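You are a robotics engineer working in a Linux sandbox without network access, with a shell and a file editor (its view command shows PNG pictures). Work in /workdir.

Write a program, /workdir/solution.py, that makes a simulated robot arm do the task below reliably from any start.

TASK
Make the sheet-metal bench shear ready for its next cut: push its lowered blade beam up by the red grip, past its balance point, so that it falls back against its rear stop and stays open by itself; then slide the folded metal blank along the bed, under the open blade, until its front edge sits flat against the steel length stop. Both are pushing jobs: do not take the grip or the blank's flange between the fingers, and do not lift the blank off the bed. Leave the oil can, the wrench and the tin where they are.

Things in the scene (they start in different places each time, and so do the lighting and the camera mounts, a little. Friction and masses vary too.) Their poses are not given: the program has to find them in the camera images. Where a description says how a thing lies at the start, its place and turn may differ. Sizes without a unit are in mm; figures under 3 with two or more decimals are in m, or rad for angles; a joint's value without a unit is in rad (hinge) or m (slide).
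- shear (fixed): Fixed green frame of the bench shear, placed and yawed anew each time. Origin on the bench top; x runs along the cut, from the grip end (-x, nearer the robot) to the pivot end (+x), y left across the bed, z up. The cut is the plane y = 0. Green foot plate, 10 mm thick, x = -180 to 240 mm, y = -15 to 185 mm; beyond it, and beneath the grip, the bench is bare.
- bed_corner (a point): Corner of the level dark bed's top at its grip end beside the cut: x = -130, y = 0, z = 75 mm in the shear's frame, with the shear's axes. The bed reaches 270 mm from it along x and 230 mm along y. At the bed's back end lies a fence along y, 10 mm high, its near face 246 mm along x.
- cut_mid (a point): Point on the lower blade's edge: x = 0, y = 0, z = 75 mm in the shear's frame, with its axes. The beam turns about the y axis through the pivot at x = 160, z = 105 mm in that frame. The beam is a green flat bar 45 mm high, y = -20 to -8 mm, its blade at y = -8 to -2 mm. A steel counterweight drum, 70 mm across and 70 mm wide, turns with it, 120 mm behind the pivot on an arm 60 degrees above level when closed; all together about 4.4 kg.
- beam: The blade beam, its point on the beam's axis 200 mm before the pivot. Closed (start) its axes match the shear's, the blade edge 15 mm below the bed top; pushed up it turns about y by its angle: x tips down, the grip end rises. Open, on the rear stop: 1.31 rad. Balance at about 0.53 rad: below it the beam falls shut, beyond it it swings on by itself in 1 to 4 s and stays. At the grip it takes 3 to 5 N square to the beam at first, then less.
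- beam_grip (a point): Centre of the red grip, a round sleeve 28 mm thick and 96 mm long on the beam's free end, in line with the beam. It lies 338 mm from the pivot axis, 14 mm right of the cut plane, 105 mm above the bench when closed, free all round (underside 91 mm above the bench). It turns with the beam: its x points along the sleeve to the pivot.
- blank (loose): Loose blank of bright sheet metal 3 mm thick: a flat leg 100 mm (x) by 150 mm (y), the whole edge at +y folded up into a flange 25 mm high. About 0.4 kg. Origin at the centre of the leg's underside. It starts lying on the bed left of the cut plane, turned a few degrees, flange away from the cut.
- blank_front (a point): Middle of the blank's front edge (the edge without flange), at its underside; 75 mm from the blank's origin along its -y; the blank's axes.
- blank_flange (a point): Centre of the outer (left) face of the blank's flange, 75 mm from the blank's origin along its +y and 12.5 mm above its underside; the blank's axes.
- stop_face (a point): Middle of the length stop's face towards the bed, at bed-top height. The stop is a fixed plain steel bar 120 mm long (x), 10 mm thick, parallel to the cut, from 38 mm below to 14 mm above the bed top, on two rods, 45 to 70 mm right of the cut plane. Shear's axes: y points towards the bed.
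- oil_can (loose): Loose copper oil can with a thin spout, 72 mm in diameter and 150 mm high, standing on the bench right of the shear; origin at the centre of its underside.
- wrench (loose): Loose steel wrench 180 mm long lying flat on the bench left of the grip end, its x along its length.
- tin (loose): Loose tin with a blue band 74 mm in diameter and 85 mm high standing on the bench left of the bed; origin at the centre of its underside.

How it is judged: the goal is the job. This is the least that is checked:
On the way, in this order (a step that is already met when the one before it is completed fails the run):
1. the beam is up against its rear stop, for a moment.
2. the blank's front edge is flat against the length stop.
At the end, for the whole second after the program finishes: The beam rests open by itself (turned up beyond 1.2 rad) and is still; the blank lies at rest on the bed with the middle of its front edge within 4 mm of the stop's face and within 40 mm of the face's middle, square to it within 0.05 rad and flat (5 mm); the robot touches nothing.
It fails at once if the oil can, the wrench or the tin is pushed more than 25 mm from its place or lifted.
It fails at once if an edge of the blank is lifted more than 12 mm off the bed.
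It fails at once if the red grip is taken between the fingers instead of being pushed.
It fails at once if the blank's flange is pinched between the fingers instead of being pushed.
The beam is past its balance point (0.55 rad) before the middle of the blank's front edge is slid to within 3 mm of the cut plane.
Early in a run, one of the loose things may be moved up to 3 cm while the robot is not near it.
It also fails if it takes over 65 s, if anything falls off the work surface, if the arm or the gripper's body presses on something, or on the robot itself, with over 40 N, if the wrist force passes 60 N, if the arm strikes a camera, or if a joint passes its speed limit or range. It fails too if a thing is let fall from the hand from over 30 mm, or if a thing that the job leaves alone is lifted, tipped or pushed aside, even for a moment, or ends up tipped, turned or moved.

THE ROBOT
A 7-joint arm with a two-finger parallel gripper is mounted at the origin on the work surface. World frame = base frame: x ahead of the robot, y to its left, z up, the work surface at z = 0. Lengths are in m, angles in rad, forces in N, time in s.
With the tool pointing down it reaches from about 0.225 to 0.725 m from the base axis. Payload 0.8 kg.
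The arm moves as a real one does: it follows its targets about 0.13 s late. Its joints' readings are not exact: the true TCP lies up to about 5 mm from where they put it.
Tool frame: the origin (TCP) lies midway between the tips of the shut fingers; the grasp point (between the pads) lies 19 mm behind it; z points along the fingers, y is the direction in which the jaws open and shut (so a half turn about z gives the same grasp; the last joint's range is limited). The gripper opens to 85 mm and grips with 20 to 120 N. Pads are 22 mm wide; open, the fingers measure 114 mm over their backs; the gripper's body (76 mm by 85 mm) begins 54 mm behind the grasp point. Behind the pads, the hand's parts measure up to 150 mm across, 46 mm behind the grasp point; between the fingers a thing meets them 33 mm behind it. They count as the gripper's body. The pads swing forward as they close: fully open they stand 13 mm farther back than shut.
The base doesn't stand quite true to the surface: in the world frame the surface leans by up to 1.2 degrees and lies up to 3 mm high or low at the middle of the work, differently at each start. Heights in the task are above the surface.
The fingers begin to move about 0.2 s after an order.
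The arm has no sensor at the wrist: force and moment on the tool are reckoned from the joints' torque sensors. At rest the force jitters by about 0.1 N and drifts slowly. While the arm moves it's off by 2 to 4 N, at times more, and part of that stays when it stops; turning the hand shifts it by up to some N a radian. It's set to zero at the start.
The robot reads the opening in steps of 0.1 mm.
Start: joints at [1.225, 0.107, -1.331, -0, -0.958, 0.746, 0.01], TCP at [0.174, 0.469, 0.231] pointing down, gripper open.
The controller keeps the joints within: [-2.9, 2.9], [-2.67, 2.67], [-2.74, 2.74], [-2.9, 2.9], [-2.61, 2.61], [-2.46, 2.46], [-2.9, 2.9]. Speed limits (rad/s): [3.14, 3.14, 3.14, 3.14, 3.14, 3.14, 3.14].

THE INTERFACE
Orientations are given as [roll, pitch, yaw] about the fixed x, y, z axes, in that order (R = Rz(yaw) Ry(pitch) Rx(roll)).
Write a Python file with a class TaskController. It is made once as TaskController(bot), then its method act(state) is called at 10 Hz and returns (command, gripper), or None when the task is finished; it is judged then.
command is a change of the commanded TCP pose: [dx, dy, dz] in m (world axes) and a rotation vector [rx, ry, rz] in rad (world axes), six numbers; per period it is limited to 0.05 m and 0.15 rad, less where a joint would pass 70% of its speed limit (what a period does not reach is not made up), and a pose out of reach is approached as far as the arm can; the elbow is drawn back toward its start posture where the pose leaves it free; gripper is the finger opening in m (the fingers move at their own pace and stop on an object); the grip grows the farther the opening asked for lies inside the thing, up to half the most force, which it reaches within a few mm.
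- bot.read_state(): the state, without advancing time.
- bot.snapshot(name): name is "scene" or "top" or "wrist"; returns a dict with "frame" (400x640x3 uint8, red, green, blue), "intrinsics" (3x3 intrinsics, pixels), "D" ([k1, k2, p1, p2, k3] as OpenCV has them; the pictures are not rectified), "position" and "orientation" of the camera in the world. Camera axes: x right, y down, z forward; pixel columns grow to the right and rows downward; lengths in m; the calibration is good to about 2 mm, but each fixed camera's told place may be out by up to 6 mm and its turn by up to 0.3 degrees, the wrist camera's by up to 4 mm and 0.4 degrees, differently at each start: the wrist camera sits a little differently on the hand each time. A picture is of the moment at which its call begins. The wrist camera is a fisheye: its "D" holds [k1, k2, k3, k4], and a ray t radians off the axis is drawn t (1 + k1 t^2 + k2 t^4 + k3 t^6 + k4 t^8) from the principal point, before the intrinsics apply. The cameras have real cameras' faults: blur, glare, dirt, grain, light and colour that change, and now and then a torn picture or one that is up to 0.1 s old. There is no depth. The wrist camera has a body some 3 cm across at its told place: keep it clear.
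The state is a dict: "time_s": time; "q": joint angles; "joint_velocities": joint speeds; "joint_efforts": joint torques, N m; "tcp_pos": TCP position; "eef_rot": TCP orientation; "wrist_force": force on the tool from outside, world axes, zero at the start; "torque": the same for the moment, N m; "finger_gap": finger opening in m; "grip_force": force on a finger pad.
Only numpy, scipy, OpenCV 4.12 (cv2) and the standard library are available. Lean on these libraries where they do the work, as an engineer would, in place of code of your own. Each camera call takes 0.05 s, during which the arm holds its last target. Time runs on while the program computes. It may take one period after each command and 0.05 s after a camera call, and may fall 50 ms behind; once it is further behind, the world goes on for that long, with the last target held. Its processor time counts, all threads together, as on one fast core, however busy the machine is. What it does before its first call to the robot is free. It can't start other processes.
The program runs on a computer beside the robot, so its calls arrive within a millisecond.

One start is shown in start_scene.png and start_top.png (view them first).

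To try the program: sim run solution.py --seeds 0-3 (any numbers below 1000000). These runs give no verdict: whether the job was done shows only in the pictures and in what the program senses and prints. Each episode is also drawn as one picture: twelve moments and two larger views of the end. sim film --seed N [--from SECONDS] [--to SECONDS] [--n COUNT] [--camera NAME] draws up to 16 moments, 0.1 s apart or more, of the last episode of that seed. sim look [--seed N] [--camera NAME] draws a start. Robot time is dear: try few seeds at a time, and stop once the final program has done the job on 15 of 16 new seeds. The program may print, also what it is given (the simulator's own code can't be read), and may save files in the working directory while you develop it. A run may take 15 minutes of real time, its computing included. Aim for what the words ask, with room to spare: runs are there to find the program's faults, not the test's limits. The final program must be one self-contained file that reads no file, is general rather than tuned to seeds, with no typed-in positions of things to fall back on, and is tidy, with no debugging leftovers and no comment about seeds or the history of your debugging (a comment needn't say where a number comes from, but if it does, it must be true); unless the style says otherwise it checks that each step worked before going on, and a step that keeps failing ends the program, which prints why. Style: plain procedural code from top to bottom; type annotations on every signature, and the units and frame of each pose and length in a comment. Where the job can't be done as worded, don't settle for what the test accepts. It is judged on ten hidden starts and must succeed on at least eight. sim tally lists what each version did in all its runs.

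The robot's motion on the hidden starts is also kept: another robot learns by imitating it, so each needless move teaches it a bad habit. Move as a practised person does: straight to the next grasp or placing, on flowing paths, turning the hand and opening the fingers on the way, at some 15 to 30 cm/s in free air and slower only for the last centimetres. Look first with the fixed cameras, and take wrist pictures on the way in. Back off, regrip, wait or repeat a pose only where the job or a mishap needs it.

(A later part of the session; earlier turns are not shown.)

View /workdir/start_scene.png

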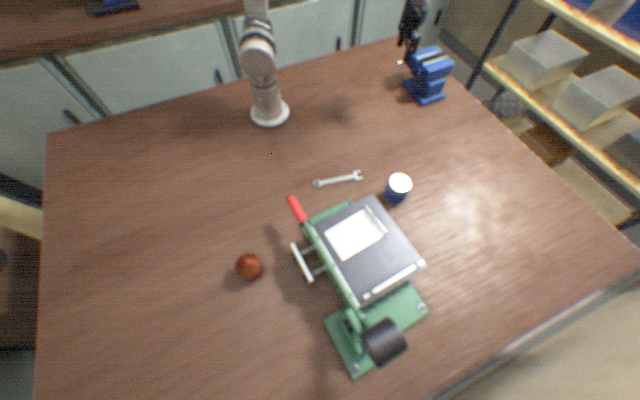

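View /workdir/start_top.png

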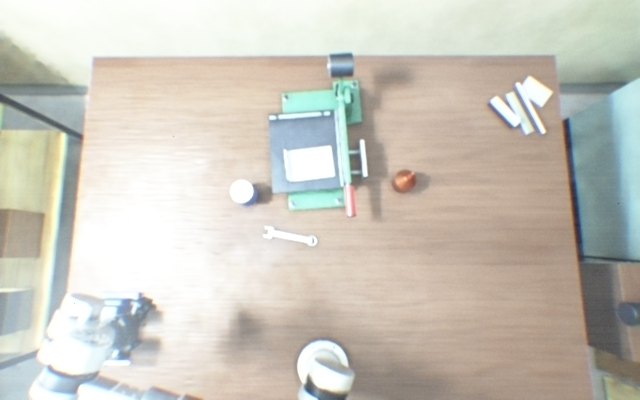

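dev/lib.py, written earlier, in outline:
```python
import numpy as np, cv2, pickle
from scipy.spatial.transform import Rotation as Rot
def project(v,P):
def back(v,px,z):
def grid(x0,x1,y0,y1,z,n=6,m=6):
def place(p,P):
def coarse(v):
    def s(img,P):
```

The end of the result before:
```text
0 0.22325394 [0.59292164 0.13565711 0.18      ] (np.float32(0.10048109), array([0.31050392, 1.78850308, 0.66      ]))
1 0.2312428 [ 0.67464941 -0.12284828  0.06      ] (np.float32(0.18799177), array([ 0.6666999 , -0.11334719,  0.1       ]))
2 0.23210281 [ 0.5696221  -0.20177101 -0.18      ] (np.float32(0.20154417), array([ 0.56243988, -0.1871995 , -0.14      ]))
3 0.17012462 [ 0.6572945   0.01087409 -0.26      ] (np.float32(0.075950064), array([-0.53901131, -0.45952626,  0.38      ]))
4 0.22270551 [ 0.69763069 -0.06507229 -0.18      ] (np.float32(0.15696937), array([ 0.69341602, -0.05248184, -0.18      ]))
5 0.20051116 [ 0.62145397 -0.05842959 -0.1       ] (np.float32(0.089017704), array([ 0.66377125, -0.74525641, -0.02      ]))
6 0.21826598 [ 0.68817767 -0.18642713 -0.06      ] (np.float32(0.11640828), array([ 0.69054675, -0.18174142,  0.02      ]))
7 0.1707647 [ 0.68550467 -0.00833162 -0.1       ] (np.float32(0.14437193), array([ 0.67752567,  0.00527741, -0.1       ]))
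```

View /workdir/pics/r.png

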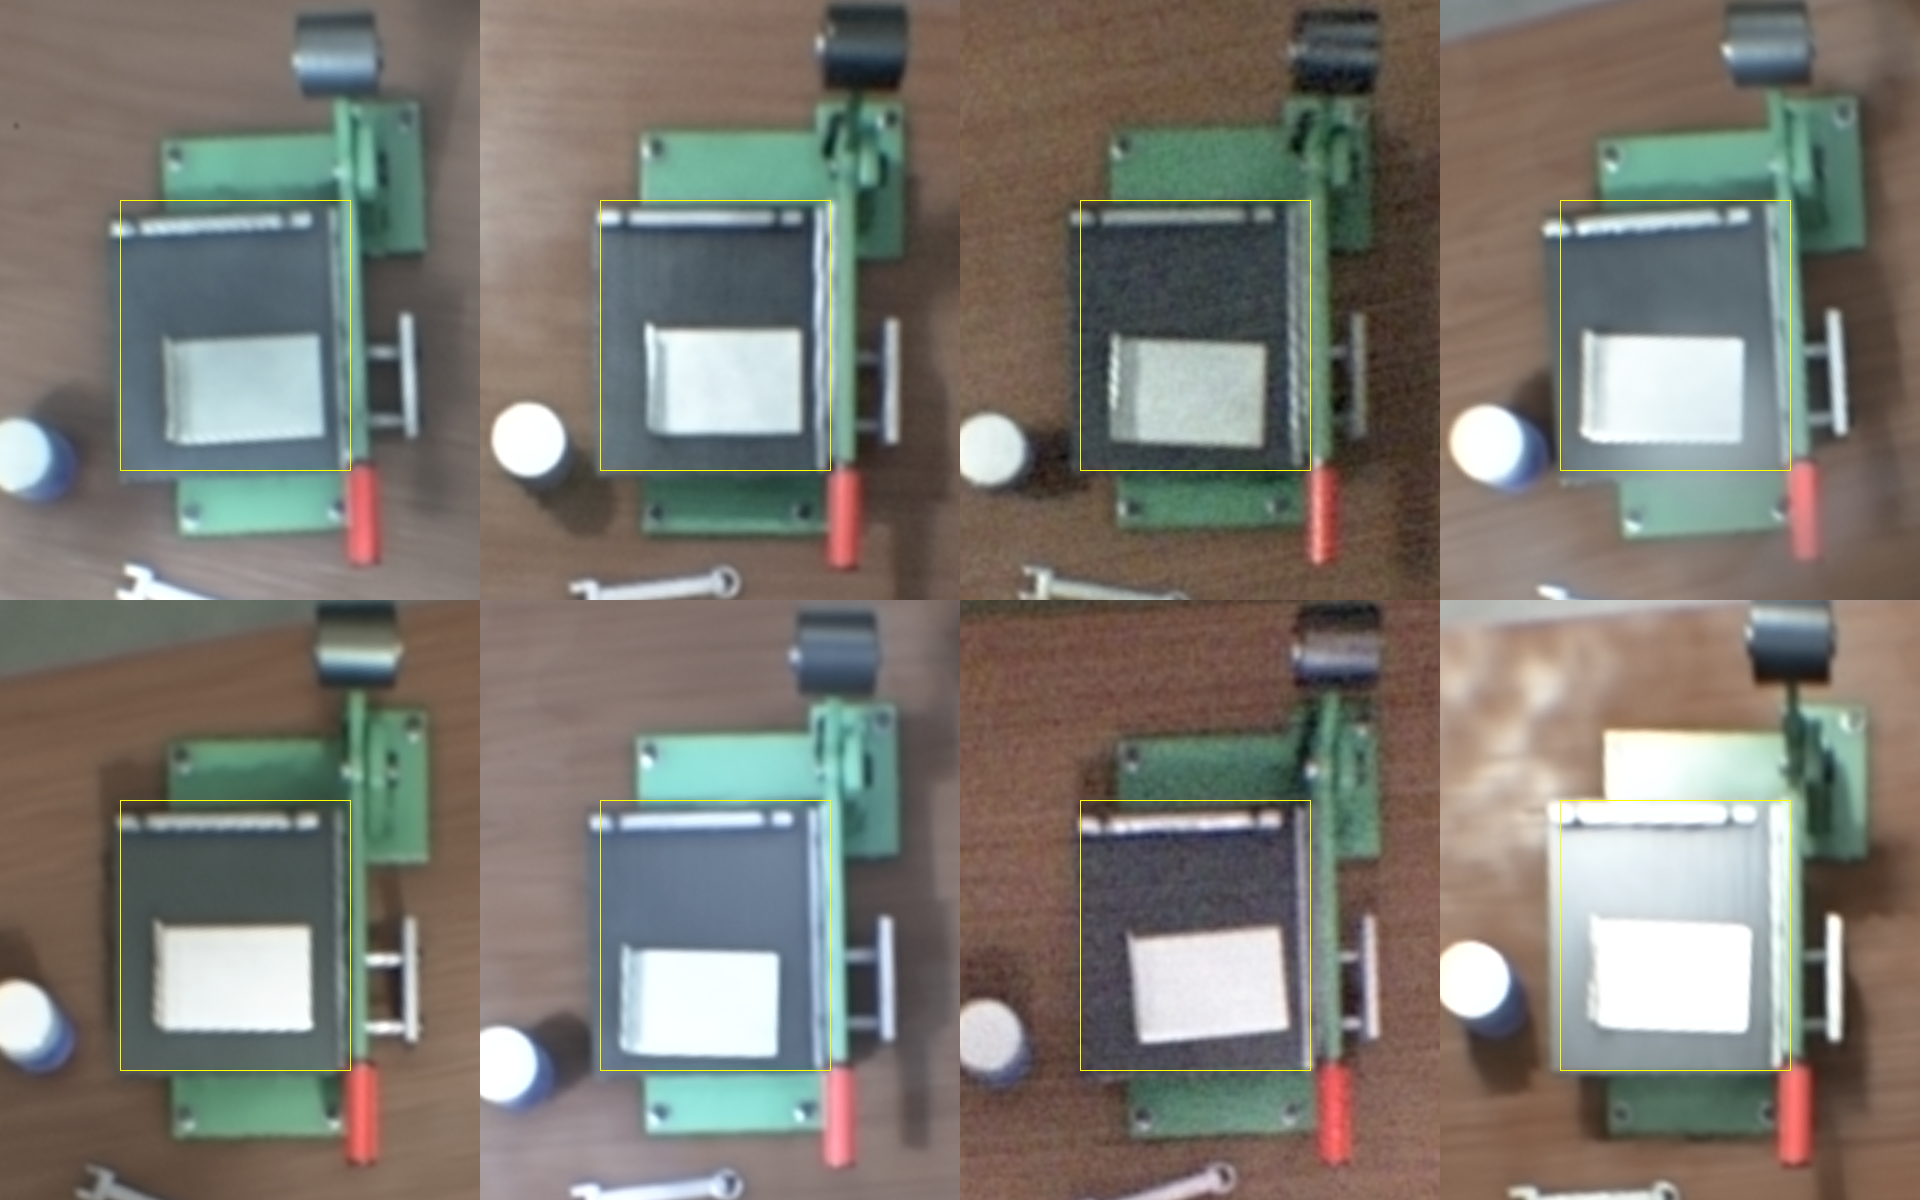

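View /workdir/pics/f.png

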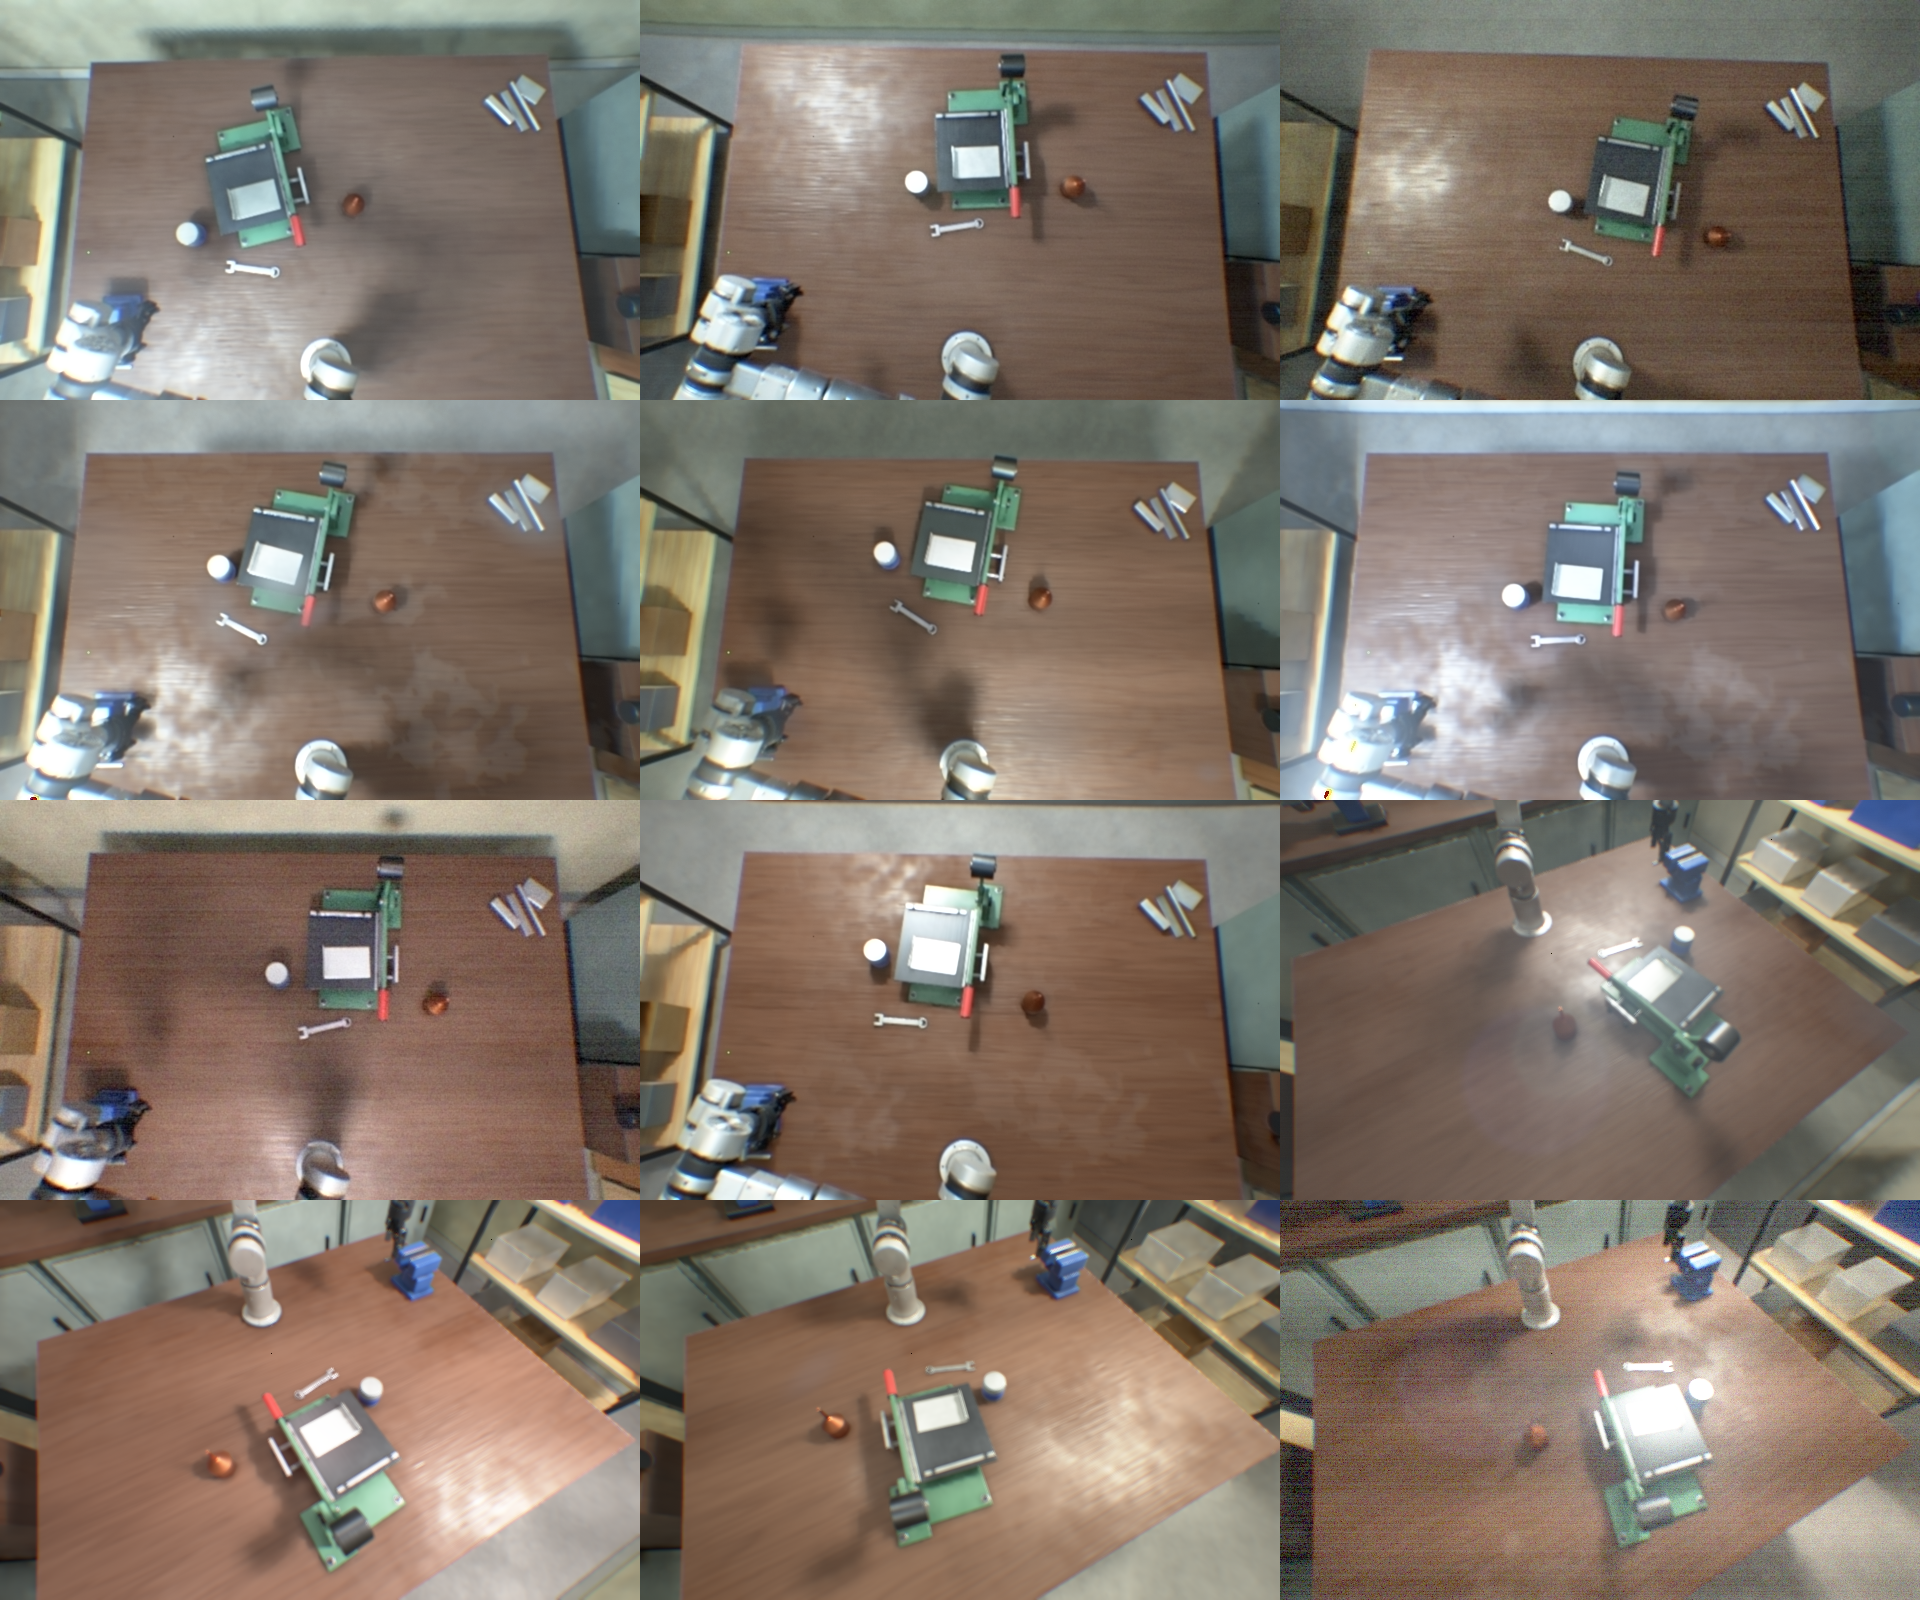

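```bash
cd /workdir; cat dev/lib.py > dev/ex1.py; cat >> dev/ex1.py <<'E'
class TaskController:
    def __init__(s,bot):
        s.bot=bot; s.log=[]; s.pics=[]; s.g=s.run()
    def act(s,st):
        s.st=st
        c=next(s.g,None)
        if c is None: pickle.dump((s.log,s.pics,s.p),open('/workdir/data/ex1.pkl','wb'))
        return c
    def mv(s,P,R,T,g,hold=6):
        p0,R0=s.cp.copy(),s.cR
        rv=(R*R0.inv()).as_rotvec();n=int(T*10)
        for i in range(1,n+hold+1):
            u=min(1,i/n);u=u*u*(3-2*u)
            p=p0+(P-p0)*u;r=Rot.from_rotvec(rv*u)*R0
            c=np.r_[p-s.cp,(r*s.cR.inv()).as_rotvec()];s.cp,s.cR=p,r
            s.log.append((s.st,p,r.as_rotvec()))
            if i%4==0 : s.pics.append(('m',s.bot.read_state(),s.bot.snapshot('wrist')))
            yield c,g
        for n in ('wrist','scene'): s.pics.append((n,s.bot.read_state(),s.bot.snapshot(n)))
        print(s.st['time_s'],np.round((s.st['tcp_pos']-s.cp)*1e3,1),np.round((Rot.from_euler('xyz',s.st['eef_rot'])*s.cR.inv()).as_rotvec(),4),np.round(s.st['q'],2),np.round(s.st['wrist_force'],1))
    def run(s):
        sc,p=coarse(s.bot.snapshot('top'));s.p=p
        s.cp=np.array([.174,.469,.231]);s.cR=Rot.from_euler('xyz',[np.pi,0,1.215])
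        W=lambda *a:place(p,np.array(a)/1000)
        O=lambda yaw,t:Rot.from_euler('z',p[2]+yaw)*Rot.from_euler('y',t)*Rot.from_euler('x',np.pi)
        yield from s.mv(W(-190,130,220),O(np.pi/2,.3),2.5,0)
        yield from s.mv(W(-190,60,140),O(np.pi/2,.8),1.5,0)
        yield from s.mv(W(-190,25,100),O(np.pi/2,.8),1,0)
        yield from s.mv(W(-100,100,330),O(np.pi/2,.8),1.5,0)
        yield from s.mv(W(-45,180,230),O(np.pi/2,0),1.5,.06)
        yield from s.mv(W(-45,230,140),O(np.pi/2,0),1,.06)
        yield from s.mv(W(-45,100,140),O(np.pi/2,0),2,.06)
        yield from s.mv(W(-45,50,250),O(np.pi/2,0),1,.085)
        yield from s.mv(W(-100,50,250),O(0,0),2,.085)
        yield from s.mv(W(-100,100,250),O(-np.pi/2,0),2,.085)
        yield from s.mv(W(-190,25,130),O(-np.pi/2,-.8),2,0)
E
sim run dev/ex1.py --seeds 4; ls pics
cat > dev/t2.py <<'E'
import sys;sys.path.insert(0,'dev')
from lib import *
log,pics,p=pickle.load(open('data/ex1.pkl','rb'))
for nm in ('wrist','scene'):
    ims=[v['frame'][...,::-1] for n,s,v in pics if n==nm];ims+=[ims[0]*0]*(12-len(ims))
    cv2.imwrite(f'pics/e_{nm}.png',np.vstack([np.hstack(ims[i:i+3]) for i in (0,3,6,9)]))
for st,cp,cr in log[:110]:
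    print('%.2f'%st['time_s'],np.round(cp*1e3),np.round((st['tcp_pos']-cp)*1e3,1),np.round(st['wrist_force'],1),round(st['finger_gap'],4))
E
python3 dev/t2.py
```

View /workdir/pics/e_wrist.png

View /workdir/pics/e_scene.png

```text
seed 4: ran (30.28 s, 0.33 s of it while the program computed)
  peaks (forces smoothed over 0.04 s; joint_speed as a share of its limit): {'wrist_N': 2.33, 'joint_speed': 0.39}
  printed:
    3.8333 [ 0.2 -0.2  0.5] [ 0.0002 -0.0002  0.0002] [ 0.38  0.38 -1.09 -0.26 -0.91  0.92 -1.06] [2.3 2.  0.9]
    6.2833 [ 0.2 -0.3  0.4] [-0.     -0.0002 -0.0002] [ 0.51  0.62 -1.17 -0.62 -0.91  0.96 -0.91] [1.1 2.3 0.5]
    8.1833 [ 0.7 -0.   0.4] [ 0.0008 -0.0013  0.0009] [ 0.46  0.61 -1.28 -0.63 -0.9   0.87 -0.89] [ 1.8  2.9 -0.4]
    10.6333 [ 0.2 -0.4  0.4] [-0.0007  0.     -0.0002] [ 0.47  0.88 -0.45 -0.79 -0.67  1.53 -1.28] [-0.1  1.7  0.3]
    13.0833 [-0.  -0.1  0.5] [-0.0002 -0.0003  0.0003] [ 0.18  0.75 -0.59 -0.   -0.6   1.19 -1.21] [0.6 0.5 0.5]
    14.9833 [ 0.2 -0.5  0.2] [ 0.0001 -0.0001 -0.0003] [ 0.25  0.83 -0.67  0.   -0.58  1.06 -1.15] [1.9 0.  0.3]
    17.9833 [-0.5 -0.4 -0.1] [-0.0003  0.0012  0.    ] [ 0.07  0.67 -0.87 -0.   -0.68  0.92 -1.32] [2.4 1.9 0.1]
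    19.8833 [ 0.2 -0.2  0.1] [0.0002 0.0006 0.0002] [-0.    0.64 -0.69  0.   -0.71  1.1  -1.4 ] [0.7 1.  0.3]
    22.8833 [-0.  -0.2  0.7] [ 0.0003 -0.0005  0.0001] [ 0.01  0.44 -0.93  0.   -0.81  0.97  0.19] [2.4 3.2 0.2]
    25.8833 [ 0.1 -0.3  0.2] [ 0.0002  0.0002 -0.0001] [ 0.09  0.48 -0.88  0.   -0.79  0.99  1.84] [ 3.8  2.2 -0.5]
    28.8833 [-0.1 -0.5  0.3] [-0.0004  0.0004 -0.0005] [ 0.46  0.57 -1.26 -0.63 -0.91  0.9   2.22] [ 4.8  2.4 -0.9]
seed 4 drawn, picture: /workdir/pics/film_9_4.png
1 run
f.png
film_9_4.png
m_scene.png
m_top.png
r.png
w.png
0.00 [176. 467. 231.] [-4.  -3.8 -9.8] [0. 0. 0.] 0.0854
0.48 [181. 462. 231.] [-8.9  1.2 -9.5] [1.1 0.6 0. ] 0.0854
0.58 [188. 454. 231.] [-15.2   8.4  -8.8] [ 0.1  1.5 -1.7] 0.0854
0.68 [199. 443. 230.] [-20.1  17.3  -4.1] [-0.5  3.5 -1.3] 0.0732
0.83 [211. 430. 230.] [-22.2  23.7   0.9] [ 0.8  1.4 -0.6] 0.0516
0.93 [226. 415. 229.] [-28.8  29.7   1.2] [0.3 2.4 0.9] 0.0361
1.03 [243. 398. 229.] [-32.9  34.2   1.4] [-0.5  1.6  0.5] 0.0203
1.13 [261. 379. 228.] [-36.5  38.2   1.7] [-0.1  1.7 -0.2] 0.0046
1.28 [280. 359. 228.] [-36.3  38.2   1.8] [-0.2  2.5  0.5] 0.0
1.38 [301. 338. 227.] [-41.8  43.8   2. ] [ 1.2  1.5 -0.2] 0.0
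1.48 [322. 316. 226.] [-43.8  46.2   2.1] [-0.1  1.6 -0.1] 0.0
1.58 [343. 294. 226.] [-45.1  47.4   2.7] [0.3 1.1 0.7] 0.0
1.73 [365. 272. 225.] [-43.   42.8   1.1] [-0.2  1.6 -0.6] 0.0
1.83 [386. 250. 225.] [-46.5  47.3   1.9] [ 0.2  2.6 -0.8] 0.0
1.93 [407. 228. 224.] [-47.2  46.6   1.5] [ 0.4  0.6 -0.1] 0.0
2.03 [428. 207. 223.] [-45.9  45.6   1.4] [0.9 1.8 0.3] 0.0
2.18 [447. 187. 223.] [-41.   38.8   0.6] [-0.6  2.1  0.9] 0.0
2.28 [465. 168. 222.] [-41.6  41.7   1.2] [-1.   2.5  1.3] 0.0
2.38 [482. 151. 222.] [-39.4  38.5   0.7] [0.2 1.1 0.6] 0.0
2.48 [497. 136. 221.] [-36.1  35.    0.3] [0.7 2.1 0.1] 0.0
2.63 [509. 122. 221.] [-29.6  26.5  -0.6] [-0.8  0.9  0.3] 0.0
2.73 [520. 112. 220.] [-26.8  26.6   0.2] [0.3 2.6 1. ] 0.0
2.83 [527. 104. 220.] [-22.1  20.4  -0.5] [1.8 0.4 0.4] 0.0
2.93 [532.  99. 220.] [-16.1  14.7  -0.8] [ 0.6  1.7 -0.3] 0.0
3.08 [534.  97. 220.] [-7.7  6.2 -0.5] [0.  1.  0.1] 0.0
3.18 [534.  97. 220.] [-2.9  3.2  0.1] [1.1 1.6 0.3] 0.0
3.28 [534.  97. 220.] [-0.8  0.2  0.1] [1.5 1.4 0.2] 0.0
3.38 [534.  97. 220.] [-0.3  0.3  0.1] [1.8 1.9 0.9] 0.0
3.53 [534.  97. 220.] [0.  0.1 0.4] [2.2 1.5 0.9] 0.0
3.63 [534.  97. 220.] [0.  0.  0.4] [2.8 1.3 0.6] 0.0
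3.73 [534.  97. 220.] [ 0.1 -0.1  0.5] [2.3 1.5 0.7] 0.0
3.83 [534.  96. 219.] [0.3 0.7 1.5] [2.3 2.  0.9] 0.0
4.03 [533.  93. 216.] [0.9 2.9 4.4] [2.  2.2 0.7] 0.0
4.13 [533.  90. 212.] [2.  4.9 8.4] [2.1 1.2 1.5] 0.0
4.23 [532.  85. 206.] [ 3.2  8.  12.3] [2.  1.1 1.7] 0.0
4.38 [531.  79. 199.] [ 2.3 10.2 11.9] [1.  1.3 0.5] 0.0
4.48 [530.  73. 192.] [ 3.8 12.2 16. ] [1.2 0.8 0.9] 0.0
4.58 [528.  66. 184.] [ 3.7 14.1 16.4] [1.2 2.4 1.4] 0.0
4.68 [527.  59. 176.] [ 3.5 14.8 16.5] [ 2.2  1.6 -0.1] 0.0
4.83 [526.  52. 168.] [ 2.3 14.1 13.8] [1.3 2.3 1.4] 0.0
4.93 [525.  46. 161.] [ 4.4 13.9 17.8] [1.2 2.8 3.1] 0.0
5.03 [524.  40. 154.] [ 3.6 13.8 15.4] [1.7 2.9 1.1] 0.0
5.13 [523.  35. 148.] [ 3.1 12.2 13.1] [1.  2.4 0.5] 0.0
5.28 [522.  31. 144.] [1.4 9.1 8.5] [1.2 1.4 2.3] 0.0
5.38 [522.  29. 141.] [2.9 7.  9.5] [1.3 3.1 1.8] 0.0
5.48 [521.  28. 140.] [1.2 4.3 4.5] [2.3 2.3 1.1] 0.0
5.58 [521.  28. 140.] [0.2 1.4 0.9] [2.  2.5 0.5] 0.0
5.73 [521.  28. 140.] [ 0.4 -0.   0.4] [1.3 2.7 0.5] 0.0
5.83 [521.  28. 140.] [ 0.5 -0.3  0.8] [1.3 2.8 0.6] 0.0
5.93 [521.  28. 140.] [ 0.4 -0.3  0.7] [0.8 2.9 0.6] 0.0
6.03 [521.  28. 140.] [ 0.4 -0.3  0.8] [1.3 3.  0.3] 0.0
6.18 [521.  28. 140.] [ 0.2 -0.3  0.5] [1.4 2.4 0.3] 0.0
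6.28 [521.  27. 139.] [0.4 0.6 1.6] [1.1 2.3 0.5] 0.0
6.48 [521.  24. 136.] [0.7 3.2 4.5] [1.5 2.2 0.5] 0.0
6.58 [520.  21. 131.] [1.1 6.6 7.7] [1.  2.4 1.8] 0.0
6.68 [519.  16. 126.] [1.1 9.1 9.9] [2.4 1.9 1.7] 0.0
6.83 [518.  11. 120.] [ 0.6  8.8 10.3] [2.3 2.8 2. ] 0.0
6.93 [517.   6. 114.] [ 2.2 10.8 12.8] [2.4 2.1 2.2] 0.0
7.03 [517.   1. 109.] [ 1.8 10.  12.4] [0.9 2.2 1.5] 0.0
7.13 [516.  -3. 104.] [ 1.6  8.8 10.9] [2.4 2.  1.4] 0.0
7.28 [515.  -5. 101.] [0.8 5.6 7.5] [2.8 2.5 1.4] 0.0
7.38 [515.  -6. 100.] [1.4 4.3 5.5] [2.5 3.5 1.3] 0.0
7.48 [515.  -6. 100.] [0.2 1.1 2.2] [0.9 1.7 0.4] 0.0
7.58 [515.  -6. 100.] [ 0.1 -0.   0.7] [1.  2.5 0.1] 0.0
7.73 [515.  -6. 100.] [ 0.4 -0.1  0.5] [ 1.2  2.4 -0.1] 0.0
7.83 [515.  -6. 100.] [ 0.5 -0.1  0.5] [ 1.6  2.4 -0.2] 0.0
7.93 [515.  -6. 100.] [ 0.5 -0.1  0.5] [ 1.5  2.9 -0.1] 0.0
8.03 [515.  -6. 100.] [ 0.6 -0.1  0.4] [ 1.6  3.  -0.2] 0.0
8.18 [516.  -6. 103.] [-0.6 -0.8 -2.6] [ 1.8  2.9 -0.4] 0.0
8.38 [520.  -4. 111.] [ -4.6  -3.  -10.7] [ 2.2  3.  -0.3] 0.0
8.48 [526.  -0. 124.] [-10.4  -6.  -21.7] [ 1.1  2.6 -1.1] 0.0
8.58 [533.   4. 140.] [-13.8  -8.6 -30. ] [ 0.8  0.  -1.2] 0.0
8.73 [542.   8. 160.] [-14.6  -9.6 -33.4] [ 0.8  0.6 -0.8] 0.0
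8.83 [551.  14. 181.] [-19.9 -11.8 -43.3] [ 0.2 -1.  -1.7] 0.0
8.93 [561.  19. 204.] [-21.  -12.8 -46.6] [ 0.6  0.5 -0.9] 0.0
9.03 [571.  25. 226.] [-22.6 -13.6 -48.5] [ 0.7  0.5 -0.8] 0.0
9.18 [581.  31. 249.] [-20.7 -12.5 -43.5] [-0.4  1.6  0.6] 0.0
9.28 [591.  36. 270.] [-22.8 -13.3 -48.3] [-0.2 -0.2 -2.9] 0.0
9.38 [599.  41. 290.] [-20.8 -12.5 -44.5] [1.2 1.6 0.2] 0.0
9.48 [607.  45. 306.] [-18.5 -11.3 -39.3] [1.6 2.2 0.6] 0.0
9.63 [612.  48. 319.] [-14.5  -8.7 -28.9] [ 1.9  0.6 -0.2] 0.0
9.73 [616.  50. 327.] [-12.1  -6.9 -24.8] [ 0.7  0.5 -1.9] 0.0
9.83 [617.  51. 330.] [ -7.6  -3.8 -14.6] [ 2.2  1.5 -0.1] 0.0
9.93 [617.  51. 330.] [-3.7 -1.6 -5.8] [1.  2.1 0.9] 0.0
10.08 [617.  51. 330.] [-1.3 -0.3 -1.5] [ 0.7  2.5 -0.6] 0.0
10.18 [617.  51. 330.] [-0.5 -0.1 -0.7] [0.4 2.2 0. ] 0.0
10.28 [617.  51. 330.] [-0.  -0.3 -0.2] [0.1 1.8 0.2] 0.0
10.38 [617.  51. 330.] [ 0.1 -0.7  0.4] [0.2 1.7 0.2] 0.0
10.53 [617.  51. 330.] [ 0.1 -0.6  0.5] [-0.3  1.7  0.7] 0.0
10.63 [618.  52. 329.] [-0.7 -1.3  1.6] [-0.1  1.7  0.3] 0.0
10.83 [620.  55. 325.] [-3.1 -3.5  5. ] [0.2 1.4 0.7] 0.0
10.93 [624.  58. 320.] [-6.1 -6.   8.8] [0.7 2.8 0.7] 0.0
11.03 [629.  63. 312.] [-9.7 -8.9 11.7] [1.2 0.9 2.2] 0.0134
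11.18 [635.  69. 304.] [-11.1 -11.7  14.5] [0.7 0.8 1.9] 0.0358
11.28 [641.  75. 295.] [-13.4 -12.4  17.5] [0.2 1.5 1.7] 0.0506
11.38 [648.  82. 285.] [-14.6 -14.7  19.4] [0.1 2.5 2.2] 0.06
11.48 [655.  89. 275.] [-15.1 -15.6  21. ] [ 0.4  1.6 -0. ] 0.06
11.63 [661.  96. 265.] [-13.6 -16.3  21.5] [1.5 0.4 0.6] 0.06
11.73 [668. 102. 256.] [-14.4 -13.8  21.4] [1.4 1.1 0.6] 0.06
11.83 [674. 108. 248.] [-13.6 -15.1  20.3] [0.8 0.1 0.8] 0.06
11.93 [678. 113. 240.] [-12.2 -14.1  18.6] [1.1 0.3 1.1] 0.06
12.08 [682. 117. 235.] [ -9.5 -12.8  13.6] [ 1.8 -1.2 -0.1] 0.06
12.18 [685. 119. 231.] [-7.7 -8.3 11.8] [1.7 1.7 0. ] 0.06
12.28 [686. 120. 230.] [-4.9 -7.3  7.2] [ 1.8 -1.1  0.4] 0.06
12.38 [686. 120. 230.] [-2.4 -5.   2.9] [0.7 0.9 2.1] 0.06
12.53 [686. 120. 230.] [-0.5 -1.8  0.9] [ 1.2 -0.1 -0.1] 0.06
12.63 [686. 120. 230.] [-0.  -0.4  0.9] [0.8 0.5 0.5] 0.06
12.73 [686. 120. 230.] [ 0.3 -0.4  0.8] [ 0.9 -0.   0.4] 0.06
12.83 [686. 120. 230.] [ 0.5 -0.1  0.8] [ 1.2 -0.2  0.1] 0.06
12.98 [686. 120. 230.] [ 0.2 -0.3  0.6] [0.9 0.  0.8] 0.06
```

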